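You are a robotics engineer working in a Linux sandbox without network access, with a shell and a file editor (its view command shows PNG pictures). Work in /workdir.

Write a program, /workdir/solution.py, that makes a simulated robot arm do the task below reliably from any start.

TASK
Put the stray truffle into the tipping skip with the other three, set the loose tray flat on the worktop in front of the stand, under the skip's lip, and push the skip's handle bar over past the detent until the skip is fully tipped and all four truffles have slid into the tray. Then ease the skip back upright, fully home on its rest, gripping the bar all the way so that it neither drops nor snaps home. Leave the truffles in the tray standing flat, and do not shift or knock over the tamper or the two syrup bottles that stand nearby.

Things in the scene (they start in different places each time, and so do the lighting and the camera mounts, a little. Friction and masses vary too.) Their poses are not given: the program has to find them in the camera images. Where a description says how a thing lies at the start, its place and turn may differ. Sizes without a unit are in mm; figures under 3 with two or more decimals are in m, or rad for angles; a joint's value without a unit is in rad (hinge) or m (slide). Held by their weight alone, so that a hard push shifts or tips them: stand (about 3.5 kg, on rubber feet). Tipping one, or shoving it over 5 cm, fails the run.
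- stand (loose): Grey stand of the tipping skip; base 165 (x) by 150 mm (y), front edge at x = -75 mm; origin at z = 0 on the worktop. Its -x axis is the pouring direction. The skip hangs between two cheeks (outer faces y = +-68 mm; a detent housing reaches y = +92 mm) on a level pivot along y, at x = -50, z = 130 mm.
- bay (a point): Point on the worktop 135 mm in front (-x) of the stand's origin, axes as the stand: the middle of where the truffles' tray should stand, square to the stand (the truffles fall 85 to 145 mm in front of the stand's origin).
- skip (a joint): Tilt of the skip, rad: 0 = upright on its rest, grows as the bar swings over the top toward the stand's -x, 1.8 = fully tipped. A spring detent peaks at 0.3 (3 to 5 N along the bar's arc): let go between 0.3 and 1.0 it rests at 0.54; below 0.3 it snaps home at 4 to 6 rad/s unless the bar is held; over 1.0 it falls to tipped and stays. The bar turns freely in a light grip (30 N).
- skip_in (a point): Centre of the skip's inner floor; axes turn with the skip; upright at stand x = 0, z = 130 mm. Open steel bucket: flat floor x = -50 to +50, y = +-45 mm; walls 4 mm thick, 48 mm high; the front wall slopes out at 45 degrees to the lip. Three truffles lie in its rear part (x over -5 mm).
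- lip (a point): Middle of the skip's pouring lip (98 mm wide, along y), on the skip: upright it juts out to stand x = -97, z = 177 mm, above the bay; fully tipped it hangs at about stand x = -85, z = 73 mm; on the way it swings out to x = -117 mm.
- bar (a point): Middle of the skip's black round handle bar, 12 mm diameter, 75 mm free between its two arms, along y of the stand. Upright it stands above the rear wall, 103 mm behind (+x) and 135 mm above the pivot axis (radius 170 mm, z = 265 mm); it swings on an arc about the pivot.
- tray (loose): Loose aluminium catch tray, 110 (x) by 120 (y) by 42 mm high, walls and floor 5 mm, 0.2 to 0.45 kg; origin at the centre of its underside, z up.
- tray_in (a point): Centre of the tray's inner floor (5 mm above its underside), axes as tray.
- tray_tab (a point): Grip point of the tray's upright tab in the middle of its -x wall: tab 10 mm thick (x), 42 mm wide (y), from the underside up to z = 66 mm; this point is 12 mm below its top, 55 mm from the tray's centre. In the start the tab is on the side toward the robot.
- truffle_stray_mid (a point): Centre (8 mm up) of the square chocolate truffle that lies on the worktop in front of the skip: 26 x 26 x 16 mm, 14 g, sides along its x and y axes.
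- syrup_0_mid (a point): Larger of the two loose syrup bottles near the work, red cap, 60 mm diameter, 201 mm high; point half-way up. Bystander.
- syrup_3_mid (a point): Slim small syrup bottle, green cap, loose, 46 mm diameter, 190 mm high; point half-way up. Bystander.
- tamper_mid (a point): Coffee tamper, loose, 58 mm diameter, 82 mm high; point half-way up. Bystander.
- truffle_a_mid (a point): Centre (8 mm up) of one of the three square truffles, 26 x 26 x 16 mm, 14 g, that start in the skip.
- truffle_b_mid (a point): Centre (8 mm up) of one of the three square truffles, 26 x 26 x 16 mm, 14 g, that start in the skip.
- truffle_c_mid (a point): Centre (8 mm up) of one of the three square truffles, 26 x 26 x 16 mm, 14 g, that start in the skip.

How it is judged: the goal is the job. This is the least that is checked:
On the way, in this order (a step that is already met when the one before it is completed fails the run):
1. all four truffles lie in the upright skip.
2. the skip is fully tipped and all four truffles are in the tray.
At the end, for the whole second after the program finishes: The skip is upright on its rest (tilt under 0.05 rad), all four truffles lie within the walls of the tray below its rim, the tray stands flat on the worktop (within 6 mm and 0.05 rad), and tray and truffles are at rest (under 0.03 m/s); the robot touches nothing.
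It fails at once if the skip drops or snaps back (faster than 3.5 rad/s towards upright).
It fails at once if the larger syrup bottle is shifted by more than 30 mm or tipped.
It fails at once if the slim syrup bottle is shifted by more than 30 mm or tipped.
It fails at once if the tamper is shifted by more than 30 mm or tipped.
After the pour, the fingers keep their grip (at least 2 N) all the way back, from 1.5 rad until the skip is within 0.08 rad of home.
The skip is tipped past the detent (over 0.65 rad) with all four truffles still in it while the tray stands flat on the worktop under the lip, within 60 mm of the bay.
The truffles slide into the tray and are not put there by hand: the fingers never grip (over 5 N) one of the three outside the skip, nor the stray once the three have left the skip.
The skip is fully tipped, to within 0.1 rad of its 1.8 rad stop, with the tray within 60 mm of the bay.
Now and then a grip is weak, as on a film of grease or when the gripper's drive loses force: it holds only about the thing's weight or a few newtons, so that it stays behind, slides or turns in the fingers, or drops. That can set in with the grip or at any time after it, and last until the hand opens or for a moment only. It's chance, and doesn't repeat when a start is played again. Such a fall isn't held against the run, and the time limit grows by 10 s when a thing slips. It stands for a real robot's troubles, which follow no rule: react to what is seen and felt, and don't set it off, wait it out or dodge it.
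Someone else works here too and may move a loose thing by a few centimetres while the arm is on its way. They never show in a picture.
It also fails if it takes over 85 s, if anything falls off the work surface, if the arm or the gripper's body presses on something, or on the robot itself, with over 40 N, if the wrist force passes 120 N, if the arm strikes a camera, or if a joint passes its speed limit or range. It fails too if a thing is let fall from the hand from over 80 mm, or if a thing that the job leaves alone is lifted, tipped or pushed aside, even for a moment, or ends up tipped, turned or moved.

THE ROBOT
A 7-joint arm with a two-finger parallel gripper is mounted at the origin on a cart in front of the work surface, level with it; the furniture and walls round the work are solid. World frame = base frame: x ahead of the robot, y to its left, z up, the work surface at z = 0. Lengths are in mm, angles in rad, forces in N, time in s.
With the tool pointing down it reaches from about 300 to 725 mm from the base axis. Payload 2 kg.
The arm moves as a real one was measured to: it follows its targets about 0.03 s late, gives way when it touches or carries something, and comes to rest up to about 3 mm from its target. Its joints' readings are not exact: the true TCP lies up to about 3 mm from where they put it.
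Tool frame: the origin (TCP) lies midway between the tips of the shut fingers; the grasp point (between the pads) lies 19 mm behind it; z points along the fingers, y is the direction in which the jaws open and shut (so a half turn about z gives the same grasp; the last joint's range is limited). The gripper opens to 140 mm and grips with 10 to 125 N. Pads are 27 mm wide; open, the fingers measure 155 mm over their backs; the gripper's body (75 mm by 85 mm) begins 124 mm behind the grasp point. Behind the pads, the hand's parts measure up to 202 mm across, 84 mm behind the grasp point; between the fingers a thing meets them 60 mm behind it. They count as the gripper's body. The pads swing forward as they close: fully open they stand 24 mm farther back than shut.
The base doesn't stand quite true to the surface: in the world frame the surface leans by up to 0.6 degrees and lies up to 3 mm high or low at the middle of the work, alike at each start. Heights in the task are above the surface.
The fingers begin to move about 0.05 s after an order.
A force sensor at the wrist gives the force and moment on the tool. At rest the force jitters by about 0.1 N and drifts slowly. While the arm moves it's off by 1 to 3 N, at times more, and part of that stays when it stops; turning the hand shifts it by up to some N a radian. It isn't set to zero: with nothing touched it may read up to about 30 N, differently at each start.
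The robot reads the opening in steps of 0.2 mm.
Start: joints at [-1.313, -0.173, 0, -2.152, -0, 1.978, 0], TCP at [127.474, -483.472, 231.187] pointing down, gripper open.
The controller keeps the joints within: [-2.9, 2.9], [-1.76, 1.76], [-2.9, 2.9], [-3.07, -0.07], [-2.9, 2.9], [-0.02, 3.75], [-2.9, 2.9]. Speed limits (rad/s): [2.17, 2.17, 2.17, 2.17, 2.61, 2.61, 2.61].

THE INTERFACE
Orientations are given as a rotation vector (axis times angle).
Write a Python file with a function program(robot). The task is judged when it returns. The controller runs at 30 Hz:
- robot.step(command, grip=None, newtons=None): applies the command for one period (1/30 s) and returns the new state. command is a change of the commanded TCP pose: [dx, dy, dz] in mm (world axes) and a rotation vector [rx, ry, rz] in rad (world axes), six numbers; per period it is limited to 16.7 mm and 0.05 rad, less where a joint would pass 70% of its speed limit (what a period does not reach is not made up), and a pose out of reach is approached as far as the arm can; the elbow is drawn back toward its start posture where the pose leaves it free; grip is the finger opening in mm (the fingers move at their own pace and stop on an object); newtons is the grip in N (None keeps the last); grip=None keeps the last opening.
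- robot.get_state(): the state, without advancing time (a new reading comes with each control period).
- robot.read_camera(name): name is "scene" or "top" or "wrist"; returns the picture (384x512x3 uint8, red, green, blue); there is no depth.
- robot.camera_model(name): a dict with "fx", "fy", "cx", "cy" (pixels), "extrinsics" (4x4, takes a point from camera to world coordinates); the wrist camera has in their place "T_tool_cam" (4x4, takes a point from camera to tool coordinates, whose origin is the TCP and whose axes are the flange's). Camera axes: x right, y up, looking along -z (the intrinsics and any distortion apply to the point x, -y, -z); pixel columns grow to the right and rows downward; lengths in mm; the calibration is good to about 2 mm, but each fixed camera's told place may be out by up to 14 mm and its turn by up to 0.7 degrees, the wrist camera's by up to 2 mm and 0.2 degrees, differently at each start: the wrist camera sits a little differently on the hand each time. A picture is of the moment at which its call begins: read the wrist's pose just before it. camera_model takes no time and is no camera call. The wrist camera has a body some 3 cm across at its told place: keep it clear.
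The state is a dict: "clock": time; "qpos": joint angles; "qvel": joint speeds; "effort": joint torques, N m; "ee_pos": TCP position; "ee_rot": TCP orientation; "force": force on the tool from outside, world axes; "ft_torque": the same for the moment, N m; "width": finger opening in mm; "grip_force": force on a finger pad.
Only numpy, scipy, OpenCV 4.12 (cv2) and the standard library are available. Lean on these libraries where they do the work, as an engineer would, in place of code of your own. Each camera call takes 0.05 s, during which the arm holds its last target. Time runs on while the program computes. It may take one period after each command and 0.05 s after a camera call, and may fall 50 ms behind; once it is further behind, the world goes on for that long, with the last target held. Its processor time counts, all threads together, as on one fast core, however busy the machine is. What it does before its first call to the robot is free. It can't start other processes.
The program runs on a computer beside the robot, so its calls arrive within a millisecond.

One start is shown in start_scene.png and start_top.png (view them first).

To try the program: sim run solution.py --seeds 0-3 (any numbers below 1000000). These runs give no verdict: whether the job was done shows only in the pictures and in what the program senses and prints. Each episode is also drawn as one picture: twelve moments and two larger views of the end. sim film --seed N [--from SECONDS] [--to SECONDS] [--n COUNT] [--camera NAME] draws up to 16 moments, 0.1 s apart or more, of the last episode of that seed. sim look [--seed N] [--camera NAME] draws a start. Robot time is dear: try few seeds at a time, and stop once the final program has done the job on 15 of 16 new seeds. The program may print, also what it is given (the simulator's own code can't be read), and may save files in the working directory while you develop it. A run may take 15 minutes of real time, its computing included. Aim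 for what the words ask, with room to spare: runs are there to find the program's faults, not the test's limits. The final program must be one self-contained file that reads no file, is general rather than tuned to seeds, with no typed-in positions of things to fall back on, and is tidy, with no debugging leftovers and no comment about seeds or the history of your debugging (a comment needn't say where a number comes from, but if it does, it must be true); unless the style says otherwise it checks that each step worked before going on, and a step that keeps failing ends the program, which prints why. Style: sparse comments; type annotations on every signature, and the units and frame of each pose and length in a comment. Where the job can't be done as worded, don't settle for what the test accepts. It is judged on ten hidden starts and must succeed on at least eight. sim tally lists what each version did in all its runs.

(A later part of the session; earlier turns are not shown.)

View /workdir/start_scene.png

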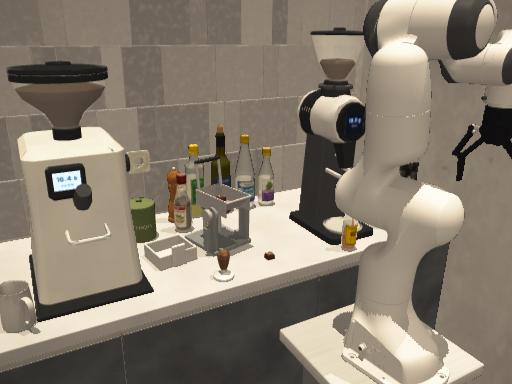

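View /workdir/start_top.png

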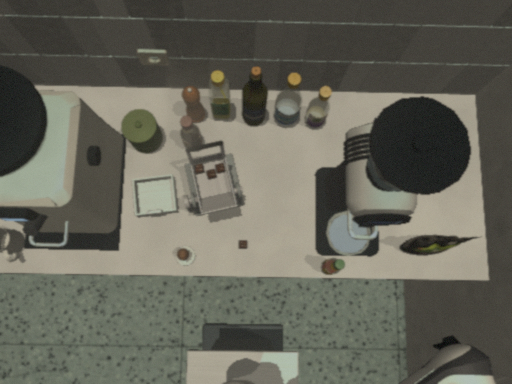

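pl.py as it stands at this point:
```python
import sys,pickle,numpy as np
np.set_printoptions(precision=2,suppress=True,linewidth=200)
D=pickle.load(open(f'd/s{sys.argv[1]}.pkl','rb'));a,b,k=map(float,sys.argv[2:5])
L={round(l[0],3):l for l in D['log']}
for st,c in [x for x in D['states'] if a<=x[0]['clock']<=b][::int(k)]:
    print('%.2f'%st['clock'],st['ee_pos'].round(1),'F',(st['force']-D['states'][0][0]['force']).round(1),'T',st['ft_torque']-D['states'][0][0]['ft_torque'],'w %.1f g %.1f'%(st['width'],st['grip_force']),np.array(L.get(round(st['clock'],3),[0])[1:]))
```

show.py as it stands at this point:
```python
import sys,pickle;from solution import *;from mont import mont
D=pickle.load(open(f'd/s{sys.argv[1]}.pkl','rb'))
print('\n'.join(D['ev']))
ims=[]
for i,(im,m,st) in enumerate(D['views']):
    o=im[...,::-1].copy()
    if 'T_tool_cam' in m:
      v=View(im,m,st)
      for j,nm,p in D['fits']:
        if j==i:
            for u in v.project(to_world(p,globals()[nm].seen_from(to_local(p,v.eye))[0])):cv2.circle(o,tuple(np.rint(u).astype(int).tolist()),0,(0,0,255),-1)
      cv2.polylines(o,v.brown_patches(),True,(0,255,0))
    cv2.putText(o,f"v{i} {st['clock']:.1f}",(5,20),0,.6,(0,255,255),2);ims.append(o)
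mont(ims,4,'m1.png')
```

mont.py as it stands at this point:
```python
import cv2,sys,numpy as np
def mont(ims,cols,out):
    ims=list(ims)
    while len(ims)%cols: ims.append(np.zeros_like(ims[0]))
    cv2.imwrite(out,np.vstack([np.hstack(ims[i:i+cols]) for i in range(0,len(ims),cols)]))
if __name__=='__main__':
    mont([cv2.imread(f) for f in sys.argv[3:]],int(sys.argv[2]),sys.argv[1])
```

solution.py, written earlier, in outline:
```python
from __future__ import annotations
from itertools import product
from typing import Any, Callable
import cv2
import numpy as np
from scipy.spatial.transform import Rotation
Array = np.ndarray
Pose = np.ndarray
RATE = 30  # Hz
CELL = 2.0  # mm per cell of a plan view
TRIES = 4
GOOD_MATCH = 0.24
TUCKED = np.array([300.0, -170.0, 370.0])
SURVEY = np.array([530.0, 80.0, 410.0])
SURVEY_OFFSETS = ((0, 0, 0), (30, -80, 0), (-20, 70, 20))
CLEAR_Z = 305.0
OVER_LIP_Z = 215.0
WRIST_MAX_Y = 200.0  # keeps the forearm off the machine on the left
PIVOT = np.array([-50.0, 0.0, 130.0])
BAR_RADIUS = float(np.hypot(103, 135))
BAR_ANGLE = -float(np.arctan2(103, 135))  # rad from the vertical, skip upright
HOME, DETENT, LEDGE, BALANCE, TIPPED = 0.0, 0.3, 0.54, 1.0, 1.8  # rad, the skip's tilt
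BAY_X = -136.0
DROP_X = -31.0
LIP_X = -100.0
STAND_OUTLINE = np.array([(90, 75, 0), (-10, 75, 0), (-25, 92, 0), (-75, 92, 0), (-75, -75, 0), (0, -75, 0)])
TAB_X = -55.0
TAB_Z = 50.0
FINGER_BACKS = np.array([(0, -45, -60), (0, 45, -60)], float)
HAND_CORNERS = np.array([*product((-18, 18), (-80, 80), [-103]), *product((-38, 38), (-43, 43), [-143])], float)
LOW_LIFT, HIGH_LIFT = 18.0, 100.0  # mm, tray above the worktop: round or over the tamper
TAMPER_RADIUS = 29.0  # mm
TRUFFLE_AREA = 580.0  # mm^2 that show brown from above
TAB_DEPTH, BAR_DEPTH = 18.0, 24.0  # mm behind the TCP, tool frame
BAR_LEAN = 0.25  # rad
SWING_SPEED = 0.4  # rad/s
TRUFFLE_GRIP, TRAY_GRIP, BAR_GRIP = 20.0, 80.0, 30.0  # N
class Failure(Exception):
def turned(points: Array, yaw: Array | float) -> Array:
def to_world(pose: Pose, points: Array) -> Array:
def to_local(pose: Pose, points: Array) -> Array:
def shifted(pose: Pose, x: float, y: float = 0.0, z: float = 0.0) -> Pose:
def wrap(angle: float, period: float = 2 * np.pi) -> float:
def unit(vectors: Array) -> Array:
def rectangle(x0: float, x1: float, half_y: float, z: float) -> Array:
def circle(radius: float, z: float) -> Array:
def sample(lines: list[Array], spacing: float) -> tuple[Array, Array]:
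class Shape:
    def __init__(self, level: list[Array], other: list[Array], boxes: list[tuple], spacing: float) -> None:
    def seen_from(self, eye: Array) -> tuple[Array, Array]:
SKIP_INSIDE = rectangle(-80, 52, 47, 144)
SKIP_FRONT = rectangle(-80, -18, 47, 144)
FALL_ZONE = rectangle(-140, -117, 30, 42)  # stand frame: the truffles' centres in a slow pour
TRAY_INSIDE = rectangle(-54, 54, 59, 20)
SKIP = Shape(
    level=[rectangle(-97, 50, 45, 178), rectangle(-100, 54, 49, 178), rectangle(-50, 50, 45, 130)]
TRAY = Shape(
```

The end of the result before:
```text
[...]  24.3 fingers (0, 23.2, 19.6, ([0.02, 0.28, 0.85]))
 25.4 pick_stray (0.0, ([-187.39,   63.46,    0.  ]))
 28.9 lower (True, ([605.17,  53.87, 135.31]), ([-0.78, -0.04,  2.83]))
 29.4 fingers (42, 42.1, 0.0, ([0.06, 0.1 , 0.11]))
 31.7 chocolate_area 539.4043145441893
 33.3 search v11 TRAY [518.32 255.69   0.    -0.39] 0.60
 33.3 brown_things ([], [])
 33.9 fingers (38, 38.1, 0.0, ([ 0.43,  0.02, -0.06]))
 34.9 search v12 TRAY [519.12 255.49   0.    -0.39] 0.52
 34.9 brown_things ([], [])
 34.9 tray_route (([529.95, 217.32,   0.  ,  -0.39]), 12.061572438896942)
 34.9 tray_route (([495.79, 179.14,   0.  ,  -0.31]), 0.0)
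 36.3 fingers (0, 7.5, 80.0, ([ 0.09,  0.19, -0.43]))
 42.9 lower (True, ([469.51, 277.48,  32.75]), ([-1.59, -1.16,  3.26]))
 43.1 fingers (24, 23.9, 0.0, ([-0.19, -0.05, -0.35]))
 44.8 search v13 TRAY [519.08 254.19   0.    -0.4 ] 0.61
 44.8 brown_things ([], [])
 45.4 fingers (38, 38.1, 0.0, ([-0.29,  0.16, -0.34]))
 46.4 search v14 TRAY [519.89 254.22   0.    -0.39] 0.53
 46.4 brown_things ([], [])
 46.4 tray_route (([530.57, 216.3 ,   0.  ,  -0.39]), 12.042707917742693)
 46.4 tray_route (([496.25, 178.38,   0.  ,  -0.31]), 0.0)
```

```bash
cd /workdir; python3 pl.py 65 45.5 47.5 2; echo; python3 pl.py 65 28.1 28.9 1; echo; python3 pl.py 12 8.6 9 1;echo; python3 pl.py 12 36.3 41 4; sim film --seed 65 --from 46 --to 50.5 --n 4; cp $(ls -t pics/part*|head -1) m3.png
```

View /workdir/m3.png

```text
45.52 [721.3  10.2 241.5] F [ 0.8 -0.4  0.2] T [0.06 0.53 0.1 ] w 19.2 g 0.0 []
45.59 [721.5  10.2 241.7] F [ 3.4 -0.9  1.3] T [-0.21 -0.35  0.08] w 16.2 g 1.1 []
45.66 [722.7  10.  242.5] F [ 4.4 -1.2  2. ] T [-0.12 -0.58  0.1 ] w 12.9 g 1.4 []
45.73 [723.3   9.8 242.8] F [ 2.8 -0.9  1. ] T [-0.1  -0.2   0.14] w 10.5 g 22.8 []
45.79 [723.3   9.8 242.9] F [ 2.8 -0.9  1.2] T [-0.13 -0.19  0.13] w 10.2 g 29.2 []
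45.86 [723.3   9.9 242.9] F [ 2.5 -0.9  1.1] T [-0.11 -0.15  0.12] w 10.2 g 29.2 []
45.92 [723.3   9.8 242.9] F [ 2.7 -0.8  1.2] T [-0.09 -0.15  0.13] w 10.2 g 29.2 []
45.99 [723.3   9.8 242.9] F [ 2.5 -0.9  1.1] T [-0.09 -0.15  0.13] w 10.2 g 29.2 []
46.06 [723.3   9.8 242.9] F [ 2.6 -0.9  1.2] T [-0.09 -0.15  0.13] w 10.2 g 29.2 []
46.12 [723.3   9.8 242.9] F [ 2.8 -0.8  1.1] T [-0.07 -0.14  0.13] w 10.2 g 29.2 []
46.19 [723.3   9.8 242.9] F [ 2.5 -0.9  1.1] T [-0.09 -0.15  0.12] w 10.2 g 29.2 [ 0.   -1.05  1.9  -0.02  0.    0.  ]
46.26 [723.3   9.9 242.9] F [ 2.5 -1.   0.3] T [-0.16 -0.11  0.13] w 10.2 g 29.1 [ 0.01 -1.24  1.67 -0.13  0.    0.  ]
46.33 [723.   10.  243.2] F [ 2.9 -1.3 -0.1] T [-0.2  -0.14  0.12] w 10.2 g 29.1 [ 0.02 -1.8   1.13 -0.28  0.    0.  ]
46.39 [722.   10.2 244.1] F [ 3.  -1.2 -0.6] T [-0.23 -0.18  0.1 ] w 10.0 g 29.1 [ 0.03 -2.29  0.89 -0.33  0.    0.  ]
46.46 [719.9  10.6 245.6] F [ 2.7 -1.3 -0.9] T [-0.25 -0.22  0.09] w 10.0 g 29.1 [ 0.05 -2.45  0.5  -0.35  0.    0.  ]
46.52 [717.2  11.1 247.6] F [ 3.5 -1.6 -1.4] T [-0.33 -0.3   0.09] w 10.0 g 29.1 [ 0.07 -2.78  0.28 -0.5   0.    0.  ]
46.59 [714.2  11.7 249.7] F [ 3.9 -1.2 -2.4] T [-0.36 -0.51  0.09] w 10.0 g 29.0 [ 0.09 -3.67 -0.16 -0.32  0.    0.  ]
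46.66 [711.1  12.3 251.8] F [ 4.3 -1.8 -2.4] T [-0.35 -0.56  0.1 ] w 10.0 g 29.1 [ 0.12 -4.66 -0.48 -0.34  0.    0.  ]
46.73 [707.6  12.9 254.1] F [ 5.8 -1.6 -3.6] T [-0.42 -1.06  0.11] w 10.0 g 29.0 [ 0.15 -5.43 -0.66 -0.41  0.    0.  ]
46.79 [704.1  13.6 256.2] F [ 6.5 -1.8 -4.1] T [-0.4  -1.13  0.11] w 10.0 g 29.1 [ 0.17 -6.85 -0.71 -0.19  0.    0.  ]
46.86 [700.4  14.4 257.7] F [ 6.5 -1.6 -4.2] T [-0.37 -1.24  0.13] w 10.0 g 29.1 [ 0.2  -7.39 -1.35 -0.04  0.    0.  ]
46.92 [696.4  15.3 259.3] F [ 6.2 -1.5 -4.7] T [-0.31 -0.97  0.14] w 10.0 g 29.1 [ 0.23 -7.27 -1.98  0.06  0.    0.  ]
46.99 [692.2  16.1 260.8] F [ 6.4 -1.5 -5.5] T [-0.28 -1.03  0.14] w 10.0 g 29.0 [ 0.25 -7.52 -2.68  0.09  0.    0.  ]
47.06 [687.9  17.  262.2] F [ 6.2 -1.4 -5.1] T [-0.27 -1.02  0.13] w 10.0 g 29.1 [ 0.28 -7.36 -3.19  0.31  0.    0.  ]
47.12 [683.6  17.9 263.7] F [ 6.2 -1.1 -6.1] T [-0.24 -0.91  0.16] w 10.0 g 29.1 [ 0.31 -7.33 -3.8   0.28  0.    0.  ]
47.19 [679.3  18.7 264.9] F [ 6.5 -1.1 -5.9] T [-0.21 -1.01  0.16] w 10.0 g 29.0 [ 0.33 -7.41 -4.17  0.55  0.    0.  ]
47.26 [675.   19.5 266.2] F [ 6.5 -1.6 -6.8] T [-0.19 -0.86  0.16] w 10.0 g 29.0 [ 0.36 -7.47 -4.3   0.28  0.    0.  ]
47.33 [670.6  20.4 267.3] F [ 6.  -1.5 -7. ] T [-0.18 -0.94  0.17] w 10.0 g 29.0 [ 0.39 -7.23 -5.33  0.04  0.    0.  ]
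47.39 [666.2  21.3 268.4] F [ 5.5 -1.2 -5.9] T [-0.14 -0.76  0.17] w 10.0 g 29.0 [ 0.41 -6.77 -5.34  0.2   0.    0.  ]
47.46 [662.1  22.1 269.3] F [ 5.4 -0.9 -6.9] T [-0.13 -0.75  0.17] w 10.0 g 29.1 [ 0.43 -6.26 -5.45  0.41  0.    0.  ]

28.11 [563.9 318.4  33.5] F [ 0.4 -0.3 -1. ] T [-0.71  0.53  0.11] w 7.5 g 80.0 []
28.14 [563.7 318.3  33.2] F [ 0.6 -0.3  0.3] T [-0.6   0.42  0.13] w 7.5 g 80.2 []
28.18 [563.7 318.3  33.3] F [ 0.4 -0.1  0.4] T [-0.5   0.43  0.13] w 7.5 g 80.2 []
28.21 [563.7 318.3  33.2] F [ 0.6 -0.4  0.4] T [-0.53  0.42  0.1 ] w 7.5 g 80.2 []
28.24 [563.8 318.3  33.3] F [ 0.4 -0.2  0.1] T [-0.53  0.48  0.11] w 7.5 g 80.2 []
28.27 [563.8 318.3  33.4] F [ 0.7 -0.2 -2.4] T [-0.75  0.51  0.1 ] w 7.5 g 80.0 []
28.31 [563.8 318.4  33.8] F [ 0.1 -0.2 -3.5] T [-0.87  0.57  0.1 ] w 8.5 g 49.1 []
28.34 [563.8 318.6  34.9] F [ 0.1 -0.2 -4.2] T [-0.86  0.58  0.1 ] w 9.0 g 34.9 []
28.38 [563.8 318.8  36.9] F [ 0.3 -0.7 -3. ] T [-0.78  0.55  0.1 ] w 9.0 g 31.8 []
28.41 [563.8 319.1  39.3] F [ 1.  -0.4 -2. ] T [-0.73  0.49  0.1 ] w 9.0 g 30.9 []
28.44 [563.8 319.3  41.4] F [ 0.6 -0.3 -1.2] T [-0.68  0.47  0.1 ] w 9.0 g 30.7 []
28.48 [563.6 319.5  42.8] F [ 0.6 -0.1 -0.6] T [-0.66  0.45  0.1 ] w 9.0 g 30.6 []
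28.51 [563.5 319.4  43.4] F [ 0.4 -0.2 -0.6] T [-0.67  0.48  0.09] w 9.0 g 30.6 []
28.54 [563.3 319.3  43.1] F [ 0.4 -0.1 -1.4] T [-0.7   0.51  0.11] w 9.0 g 30.6 []
28.57 [562.8 319.1  42.4] F [ 0.2 -0.2 -2.1] T [-0.73  0.53  0.1 ] w 9.0 g 30.6 []
28.61 [562.5 318.8  41.6] F [ 0.4 -0.5 -2.2] T [-0.77  0.56  0.09] w 9.0 g 30.6 []
28.64 [562.2 318.6  40.9] F [ 0.4 -0.4 -2.7] T [-0.79  0.58  0.12] w 9.0 g 30.6 []
28.68 [562.  318.5  40.5] F [ 0.5 -0.5 -2.5] T [-0.78  0.55  0.11] w 9.0 g 30.6 []
28.71 [562.  318.5  40.5] F [ 0.3 -0.3 -2.3] T [-0.78  0.56  0.12] w 9.0 g 30.5 []
28.74 [562.2 318.5  40.6] F [ 0.6 -0.1 -2.1] T [-0.74  0.53  0.1 ] w 9.0 g 30.4 []
28.77 [562.3 318.5  40.6] F [ 0.4 -0.4 -1.7] T [-0.75  0.5   0.1 ] w 9.0 g 30.3 []
28.81 [562.4 318.5  40.6] F [ 0.4 -0.3 -1.9] T [-0.75  0.5   0.09] w 9.0 g 30.3 []
28.84 [562.4 318.5  40.6] F [ 0.7 -0.2 -1.7] T [-0.73  0.48  0.09] w 9.0 g 30.3 []
28.88 [562.3 318.5  40.4] F [ 0.4 -0.3 -1.6] T [-0.72  0.49  0.1 ] w 9.0 g 30.3 []

8.60 [468.2 154.1   9.1] F [-0.  -0.1  0.1] T [-0.18 -0.07 -0.45] w 24.2 g 2.4 []
8.63 [468.2 154.   10.7] F [0.2 0.1 0.7] T [-0.2  -0.11 -0.46] w 23.9 g 0.1 []
8.67 [468.  153.9  12. ] F [-0.2 -0.2  1. ] T [-0.21 -0.08 -0.44] w 23.7 g 0.2 []
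8.70 [467.9 153.9  12.7] F [-0.  -0.1  1.2] T [-0.23 -0.09 -0.45] w 23.4 g 0.3 []
8.73 [467.7 153.8  12.8] F [0.2 0.1 0.9] T [-0.22 -0.1  -0.46] w 23.4 g 0.4 []
8.77 [467.5 153.7  12.6] F [0.1 0.1 0.2] T [-0.22 -0.11 -0.44] w 23.4 g 0.6 []
8.80 [467.3 153.6  12.3] F [-0.1  0.1  0.3] T [-0.19 -0.06 -0.47] w 23.4 g 0.9 []
8.83 [467.1 153.5  12.1] F [0.1 0.1 0.3] T [-0.21 -0.07 -0.47] w 23.7 g 0.3 []
8.87 [466.9 153.5  11.7] F [-0.   0.   0.4] T [-0.19 -0.09 -0.46] w 23.7 g 0.5 []
8.90 [466.7 153.4  11.3] F [-0.3 -0.2  0.7] T [-0.2  -0.07 -0.45] w 23.9 g 0.4 []
8.93 [466.6 153.3  10.7] F [-0.1 -0.3  0.7] T [-0.24 -0.06 -0.46] w 23.9 g 0.2 []
8.97 [466.5 153.4   9.9] F [-0.2 -0.1  0.5] T [-0.24 -0.06 -0.45] w 24.2 g 0.5 []
9.00 [466.6 153.4   9.2] F [ 0.1 -0.   0.1] T [-0.21 -0.06 -0.44] w 24.4 g 0.4 []

36.32 [470.2 278.   32.8] F [0.3 0.  1.1] T [-0.64  0.18 -0.69] w 7.5 g 80.0 []
36.45 [470.2 278.   32.8] F [ 0.6  0.  -1.4] T [-0.78  0.05 -0.7 ] w 7.5 g 79.8 []
36.58 [469.  278.2  35.7] F [ 0.2 -0.1 -6.5] T [-0.94  0.44 -0.64] w 7.5 g 79.4 []
36.72 [470.4 278.8  54.9] F [ 0.9  0.4 -4.8] T [-0.87  0.25 -0.69] w 7.5 g 79.4 []
36.85 [470.2 279.   82.4] F [-0.3  0.  -3.5] T [-0.83  0.26 -0.67] w 7.5 g 79.5 []
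36.98 [469.5 278.8 106.1] F [-0.1  0.6 -3.4] T [-0.84  0.26 -0.65] w 7.5 g 79.5 []
37.12 [469.5 278.7 123.5] F [ 0.3  0.7 -2.8] T [-0.8   0.23 -0.66] w 7.5 g 79.5 []
37.25 [469.2 278.4 130.9] F [ 0.2  0.  -2.6] T [-0.81  0.25 -0.67] w 7.5 g 79.5 []
37.38 [468.6 278.1 130.5] F [-0.1  0.1 -3.7] T [-0.83  0.31 -0.64] w 7.5 g 79.5 []
37.52 [467.8 272.6 129.2] F [ 1.1  3.5 -4.2] T [-0.35  0.13 -0.63] w 7.5 g 79.5 []
37.65 [461.1 246.1 128.7] F [ 0.5  2.3 -4.3] T [-0.65  0.2  -0.66] w 7.5 g 79.5 []
37.78 [450.7 211.9 130.4] F [-0.5 -2.3 -3.6] T [-1.24  0.3  -0.71] w 7.5 g 79.5 []
37.92 [444.1 195.4 130.6] F [-0.7 -2.5 -4.2] T [-1.27  0.37 -0.7 ] w 7.5 g 79.5 []
38.05 [442.9 195.8 130.1] F [-0.2  0.5 -4. ] T [-0.77  0.26 -0.67] w 7.5 g 79.5 []
38.18 [443.9 192.7 130. ] F [-0.4  3.4 -3.5] T [-0.32  0.24 -0.61] w 7.5 g 79.5 []
38.32 [445.7 167.2 129. ] F [ 0.4  2.6 -4.6] T [-0.51  0.18 -0.64] w 7.5 g 79.5 []
38.45 [443.1 127.  129.3] F [-3.1  0.3 -4. ] T [-1.08  1.07 -0.51] w 7.5 g 79.6 []
38.58 [437.4  97.1 128.6] F [-8.5  2.  -2.7] T [-0.07  2.88  0.51] w 7.5 g 79.7 []
38.72 [435.   86.4 127.8] F [-9.5  0.2 -3.5] T [-0.52  3.29  0.27] w 7.5 g 79.7 []
38.85 [435.9  90.6 128.4] F [-8.1  0.6 -3.8] T [-0.65  2.79  0.12] w 7.5 g 79.6 []
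38.98 [436.6  94.8 128.7] F [-7.5 -0.3 -3.5] T [-0.83  2.66  0.13] w 7.5 g 79.7 []
39.12 [438.4 104.5 128.8] F [-7.  -0.3 -4. ] T [-0.82  2.45 -0.  ] w 7.5 g 79.7 []
39.25 [442.  121.1 129.1] F [-5.  -0.1 -3.4] T [-0.77  1.87 -0.25] w 7.5 g 79.7 []
39.38 [446.9 141.3 129.8] F [-2.7 -0.7 -4.1] T [-0.85  1.02 -0.5 ] w 7.5 g 79.7 []
39.52 [453.2 164.1 130.8] F [ 0.5  0.  -3.8] T [-0.93  0.1  -0.7 ] w 7.5 g 79.6 []
39.65 [456.2 189.1 130.5] F [-0.1 -0.5 -3.7] T [-0.86  0.24 -0.66] w 7.5 g 79.6 []
39.78 [459.  213.7 130.3] F [ 0.1 -0.6 -3.7] T [-0.83  0.23 -0.66] w 7.5 g 79.6 []
39.92 [461.8 236.1 130.5] F [ 0.2  0.5 -4.1] T [-0.8   0.24 -0.66] w 7.5 g 79.6 []
40.05 [464.1 254.2 130.4] F [ 0.   0.7 -4.6] T [-0.77  0.26 -0.66] w 7.5 g 79.6 []
40.18 [465.9 267.  130.3] F [-0.2  0.7 -3.8] T [-0.75  0.25 -0.64] w 7.5 g 79.6 []
40.32 [467.1 274.6 130.3] F [ 0.1  0.6 -3.9] T [-0.75  0.26 -0.65] w 7.5 g 79.6 []
40.45 [467.7 277.5 130.4] F [ 0.1  0.1 -4. ] T [-0.78  0.25 -0.66] w 7.5 g 79.6 []
40.58 [467.7 277.8 130.4] F [-0.1 -0.2 -3.9] T [-0.85  0.29 -0.66] w 7.5 g 79.6 []
40.72 [467.7 277.7 130.4] F [ 0.1 -0.2 -3.8] T [-0.84  0.27 -0.66] w 7.5 g 79.6 []
40.85 [467.7 277.7 130.4] F [-0.1 -0.1 -3.7] T [-0.84  0.27 -0.67] w 7.5 g 79.6 []
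40.98 [467.8 277.8 129.5] F [ 0.  -0.  -3.2] T [-0.83  0.28 -0.65] w 7.5 g 79.6 []
picture: /workdir/pics/part_3_65.png
```

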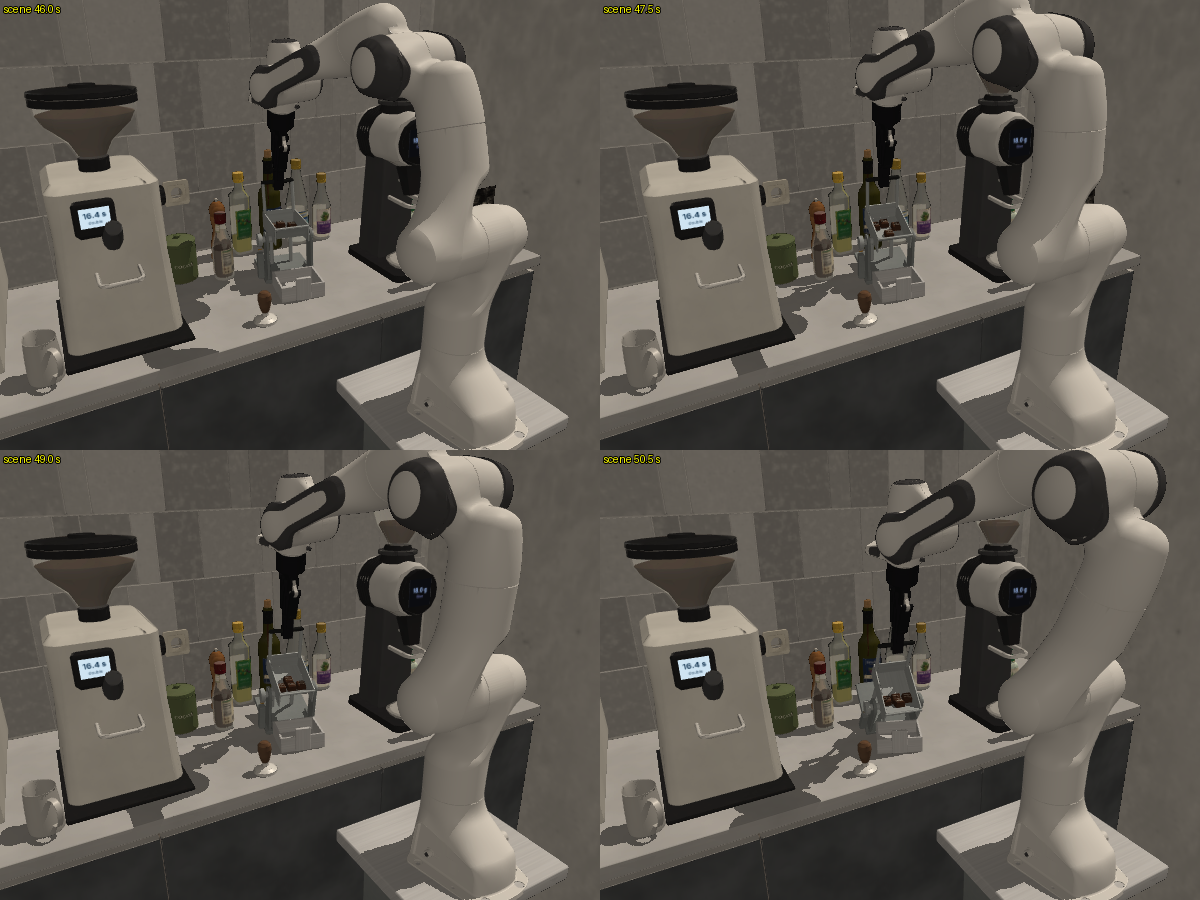

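```bash
cd /workdir; for c in wrist top scene; do sim film --seed 12 --from 38.3 --to 38.7 --n 2 --camera $c; done; python3 -c "
import cv2,numpy as np
cv2.imwrite('m3.png',cv2.resize(np.vstack([cv2.imread(f'pics/part_{i}_12.png') for i in(4,5,6)]),None,fx=1.4,fy=1.4,interpolation=2))"
```

View /workdir/m3.png

```text
picture: /workdir/pics/part_4_12.png
picture: /workdir/pics/part_5_12.png
picture: /workdir/pics/part_6_12.png
```

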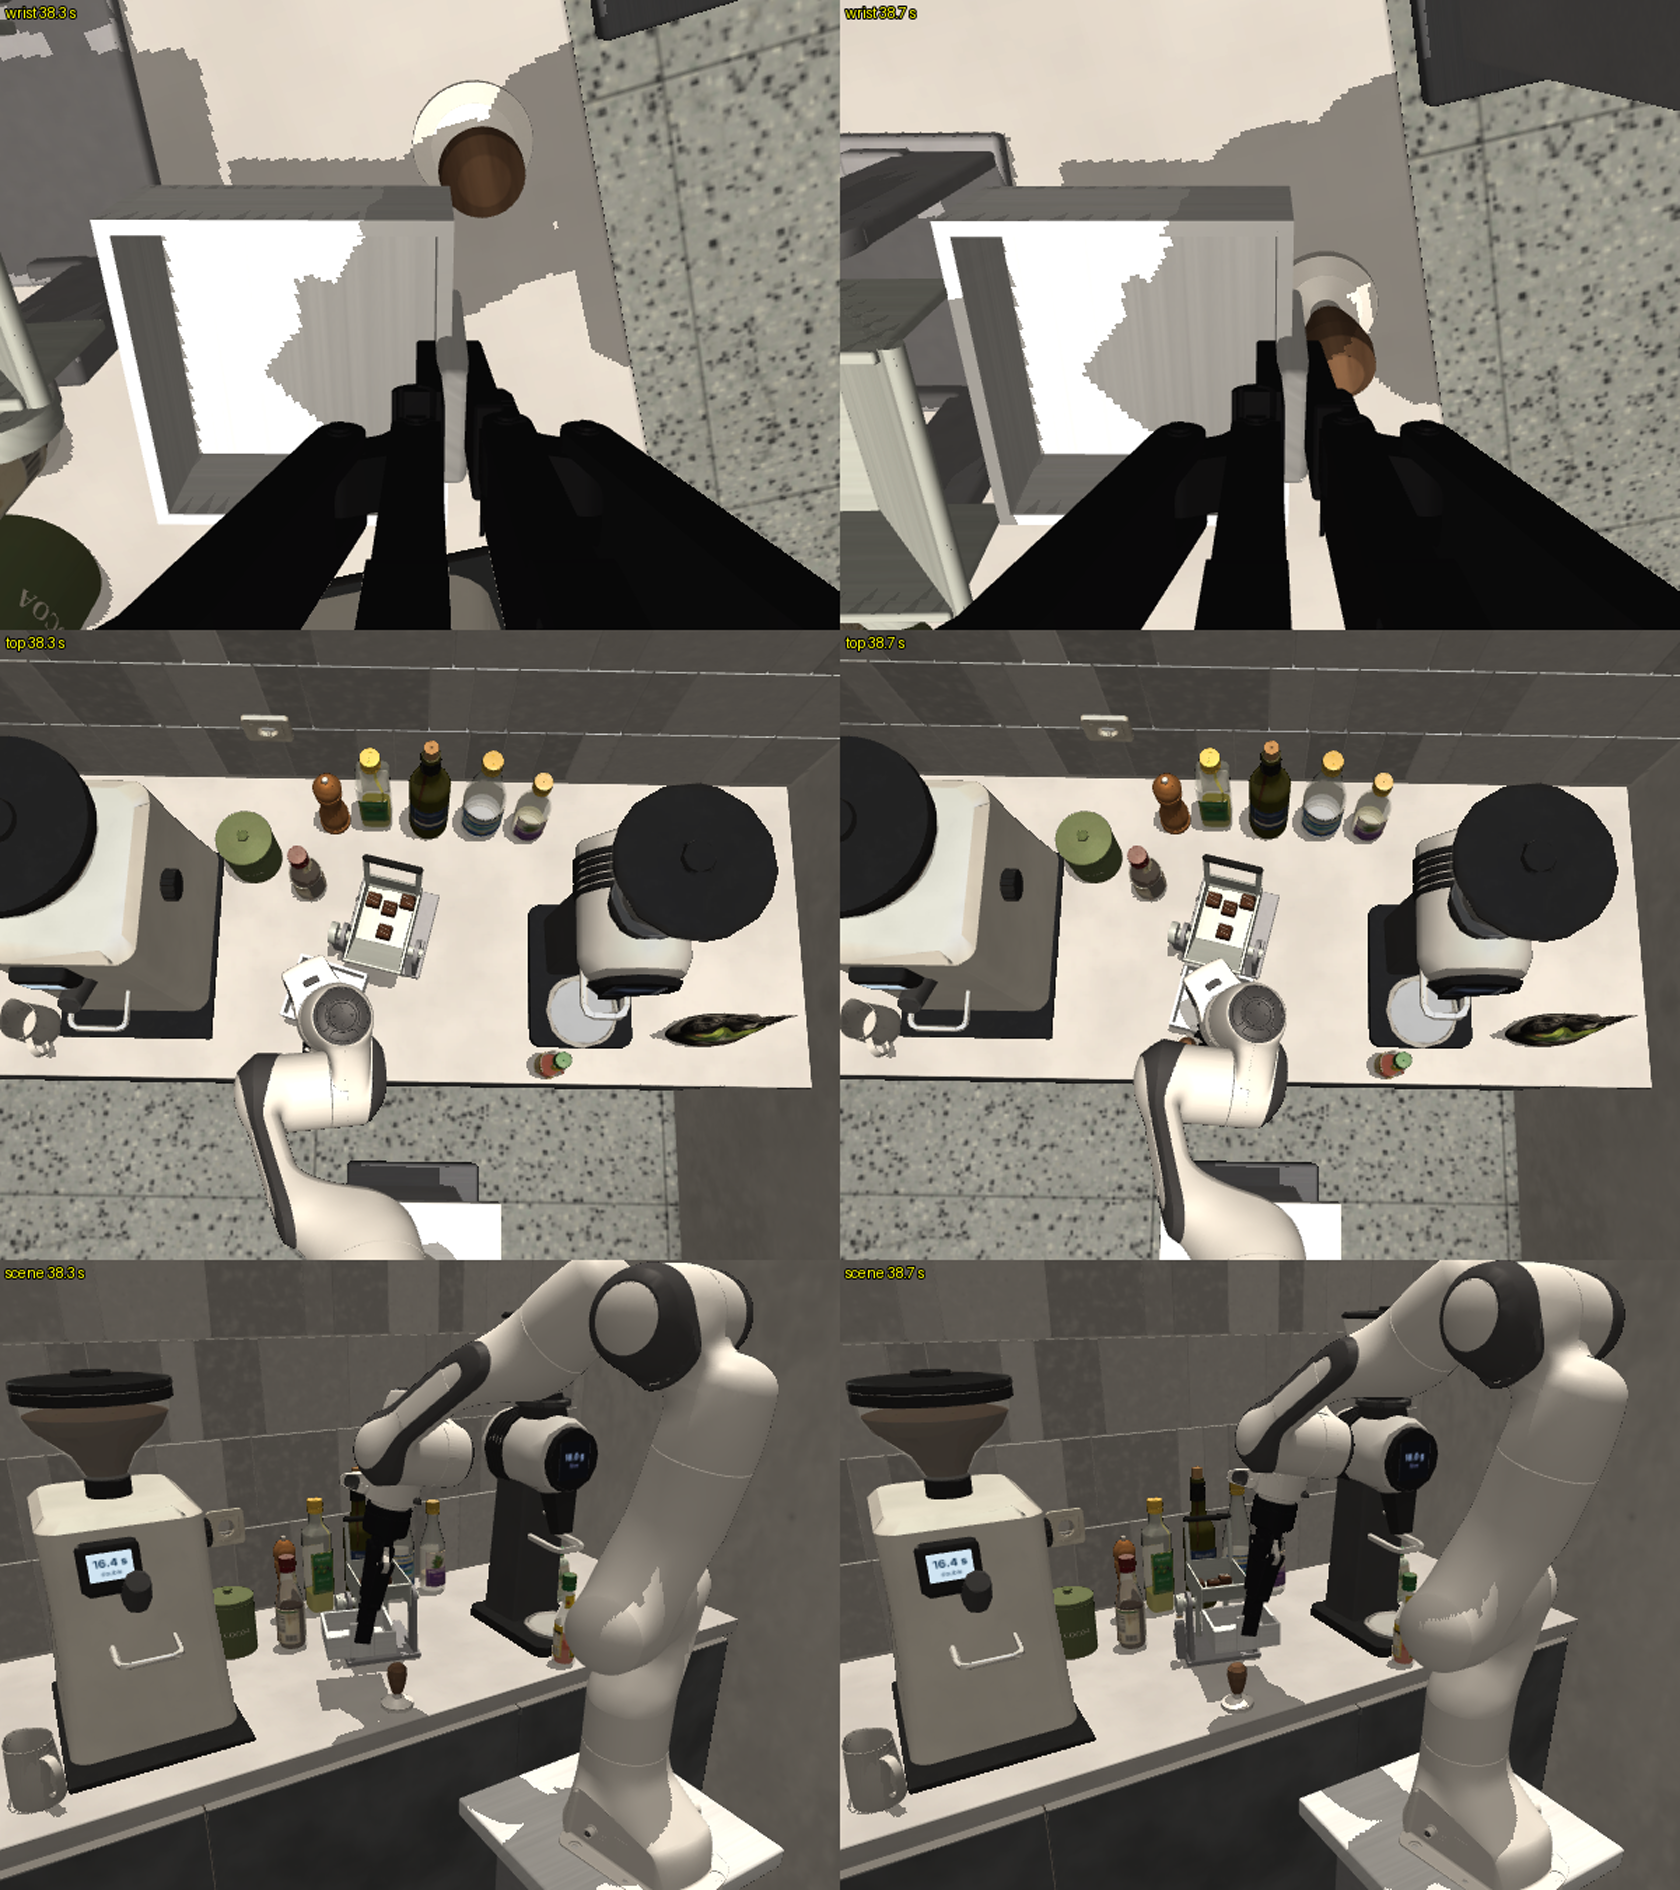

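```bash
cd /workdir; cat > t7.py <<'E'
from solution import *
import pickle
np.set_printoptions(precision=2,suppress=True,linewidth=220)
D=pickle.load(open('d/s12.pkl','rb'));st=[f[2] for f in D['fits'] if f[1]=='SKIP'][-1]
P=None
for i,(s,a) in enumerate(D['states']):
    if s['clock']<36.3 or s['clock']>40:continue
    P=s['ee_pos'].copy() if P is None else P+a[0][:3]
    if i%3==0 and s['clock']>37.9:
        R=Rotation.from_rotvec(s['ee_rot']);y=R.apply([0,1,0])
        print('%.2f'%s['clock'],to_local(st,s['ee_pos']),s['ee_pos']-P,'yaw %.2f pitch %.3f'%(np.arctan2(y[1],y[0])-st[3],y[2]),s['force']-D['states'][0][0]['force'],s['effort'],s['qpos'])
E
python3 t7.py; python3 show.py 12 | grep -E 'lower|route' | tail -9; sim film --seed 12 --from 38.9 --to 39 --n 1 --camera wrist;  sim film --seed 3 --from 26 --to 30 --n 1 --camera scene
python3 - <<'E'
from solution import *
import pickle
from mont import mont
ims=[]
for sd,ii in((3,(9,10,11)),(62,(7,8,9))):
  D=pickle.load(open(f'd/s{sd}.pkl','rb'));st=[f[2] for f in D['fits'] if f[1]=='SKIP'][-3]
  for i in ii:
    v=View(*D['views'][i]);o=cv2.resize(D['views'][i][0][...,::-1],None,fx=1.5,fy=1.5)
    a=np.linspace(0,6.3,40)
    for y in(-68,68):
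      for r,c in((25,(0,255,0)),(45,(0,0,255))):
        for u in v.project(to_world(st,np.c_[-50+r*np.cos(a),a*0+y,130+r*np.sin(a)])):cv2.circle(o,tuple((u*1.5).astype(int).tolist()),1,c,-1)
    ims.append(o)
mont(ims,3,'m3.png')
E
```

View /workdir/m3.png

```text
37.95 [-221.35  100.48  130.4 ] [-1.63 -3.1  -2.39] yaw -0.09 pitch -0.001 [-0.54 -1.73 -3.81] [  1.96 -23.62   1.89  25.49   0.94   3.22  -0.1 ] [ 0.39 -0.22 -0.07 -2.52  0.24  2.41 -1.11]
38.05 [-222.18  101.51  130.12] [-2.19 -1.22 -2.67] yaw -0.08 pitch -0.001 [-0.21  0.46 -4.04] [  0.13 -24.1    0.21  25.16   0.95   3.32  -0.02] [ 0.39 -0.22 -0.06 -2.52  0.24  2.41 -1.11]
38.15 [-221.63  100.74  130.12] [-1.88  4.96 -2.67] yaw -0.08 pitch -0.001 [-0.5   2.93 -3.61] [ -2.76 -25.06  -2.75  24.15   0.77   3.01  -0.26] [ 0.39 -0.22 -0.07 -2.52  0.24  2.41 -1.11]
38.25 [-217.24   89.79  129.42] [-0.19 10.55 -3.37] yaw -0.07 pitch -0.000 [ 0.21  4.03 -4.04] [ -3.75 -26.43  -3.51  23.74   0.42   2.8   -0.26] [ 0.38 -0.22 -0.08 -2.53  0.24  2.41 -1.15]
38.35 [-210.68   64.6   129.06] [ 0.37  9.74 -3.73] yaw -0.06 pitch -0.002 [ 0.13  2.19 -4.63] [ -0.97 -25.39  -0.51  24.44   0.2    2.84  -0.15] [ 0.35 -0.24 -0.12 -2.54  0.24  2.39 -1.22]
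38.45 [-206.66   34.48  129.29] [-2.66  6.91 -3.5 ] yaw -0.04 pitch -0.007 [-3.07  0.3  -3.97] [  0.3  -23.76   1.22  26.39   0.07   4.45   0.15] [ 0.32 -0.26 -0.16 -2.55  0.23  2.36 -1.3 ]
38.55 [-205.94   10.18  128.84] [-7.57  6.11 -3.96] yaw -0.01 pitch -0.016 [-7.69  1.18 -3.13] [ -0.24 -23.1    1.11  28.02   0.24   5.36   0.35] [ 0.3  -0.27 -0.19 -2.56  0.22  2.34 -1.37]
38.65 [-205.47   -4.81  128.06] [-10.55   1.8   -4.73] yaw -0.00 pitch -0.023 [-10.31   0.78  -2.98] [  1.19 -23.7    2.99  29.29   0.09   6.23   0.3 ] [ 0.28 -0.28 -0.21 -2.56  0.22  2.32 -1.41]
38.75 [-205.6    -6.28  127.91] [-11.07  -0.16  -4.89] yaw -0.00 pitch -0.024 [-8.23 -0.23 -4.01] [  0.12 -23.6    1.91  29.26   0.52   6.07   0.3 ] [ 0.28 -0.28 -0.21 -2.56  0.22  2.32 -1.41]
38.85 [-205.6    -2.69  128.38] [-10.55   1.12  -4.41] yaw -0.00 pitch -0.021 [-8.11  0.61 -3.84] [ -1.36 -22.97   0.27  28.86   0.81   5.8    0.27] [ 0.28 -0.28 -0.2  -2.56  0.21  2.32 -1.4 ]
38.95 [-205.69    0.29  128.66] [-10.57  -0.62  -4.13] yaw -0.00 pitch -0.019 [-8.09 -0.21 -3.28] [ -0.79 -22.46   1.09  28.82   1.25   5.69   0.37] [ 0.28 -0.28 -0.19 -2.56  0.21  2.32 -1.39]
39.05 [-205.96    5.51  128.76] [-10.62  -2.98  -4.04] yaw -0.01 pitch -0.018 [-7.62 -0.74 -3.75] [  0.27 -22.48   1.58  28.77   1.18   5.61   0.32] [ 0.28 -0.27 -0.18 -2.56  0.22  2.33 -1.38]
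39.15 [-206.27   15.13  128.89] [-10.09  -3.96  -3.9 ] yaw -0.02 pitch -0.017 [-6.7  -0.4  -3.65] [  0.39 -22.81   1.09  28.36   1.05   5.39   0.25] [ 0.28 -0.27 -0.16 -2.55  0.23  2.34 -1.35]
39.25 [-206.44   28.4   129.15] [-8.96 -4.14 -3.65] yaw -0.03 pitch -0.014 [-5.05 -0.06 -3.4 ] [  0.01 -23.11   0.69  27.69   0.96   4.93   0.15] [ 0.29 -0.26 -0.14 -2.54  0.23  2.35 -1.32]
39.35 [-206.24   43.77  129.62] [-7.29 -4.69 -3.17] yaw -0.04 pitch -0.010 [-3.37 -0.58 -3.57] [  0.16 -23.26   0.61  26.78   0.91   4.32   0.08] [ 0.3  -0.24 -0.11 -2.53  0.24  2.36 -1.28]
39.45 [-205.57   60.74  130.32] [-5.02 -5.51 -2.47] yaw -0.06 pitch -0.005 [-0.72 -0.9  -3.8 ] [  0.59 -23.4    0.78  25.54   0.93   3.55   0.07] [ 0.31 -0.23 -0.09 -2.52  0.25  2.38 -1.23]
39.55 [-205.28   79.11  130.87] [-2.96 -5.92 -1.93] yaw -0.07 pitch -0.001 [ 0.87 -0.56 -4.16] [  0.78 -23.86   0.76  24.57   0.95   3.05   0.08] [ 0.33 -0.21 -0.06 -2.51  0.25  2.39 -1.18]
39.65 [-207.75   97.89  130.51] [-3.51 -5.57 -2.28] yaw -0.09 pitch -0.002 [-0.05 -0.52 -3.66] [  0.32 -25.05   0.17  25.12   0.93   3.43   0.07] [ 0.34 -0.19 -0.04 -2.49  0.25  2.4  -1.13]
39.75 [-209.92  116.45  130.32] [-3.76 -4.98 -2.48] yaw -0.10 pitch -0.002 [-0.04 -0.26 -3.49] [ -0.01 -25.82  -0.26  25.2    0.82   3.43   0.06] [ 0.35 -0.17 -0.01 -2.47  0.25  2.42 -1.08]
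39.85 [-211.58  134.14  130.48] [-3.55 -4.08 -2.31] yaw -0.12 pitch -0.003 [ 0.77  0.48 -3.32] [ -0.02 -26.52  -0.34  24.95   0.47   3.41   0.06] [ 0.37 -0.15  0.01 -2.45  0.25  2.43 -1.03]
39.95 [-213.29  150.05  130.53] [-3.54 -2.95 -2.27] yaw -0.13 pitch -0.004 [ 0.14  0.61 -3.82] [ -0.07 -27.42  -0.43  24.94   0.12   3.47   0.08] [ 0.38 -0.13  0.02 -2.43  0.25  2.43 -0.99]
 46.4 tray_route (([530.57, 216.3 ,   0.  ,  -0.39]), 12.042707917742693)
 46.4 tray_route (([496.25, 178.38,   0.  ,  -0.31]), 0.0)
 54.5 lower (True, ([470.37, 276.56,  32.79]), ([-1.62, -1.23,  3.68]))
 61.0 tray_route (([535.64, 252.74,   0.  ,  -0.31]), 11.657662379298444)
 61.0 tray_route (([497.04, 177.4 ,   0.  ,  -0.31]), 0.0)
 69.0 lower (True, ([471.21, 275.06,  32.74]), ([-1.57, -1.21,  3.68]))
 75.5 tray_route (([536.37, 251.6 ,   0.  ,  -0.31]), 12.42051842403508)
 75.5 tray_route (([497.52, 176.55,   0.  ,  -0.31]), 0.0)
 83.7 lower (True, ([472.13, 274.22,  32.81]), ([-1.41, -1.31,  3.97]))
picture: /workdir/pics/part_7_12.png
picture: /workdir/pics/part_8_3.png
```

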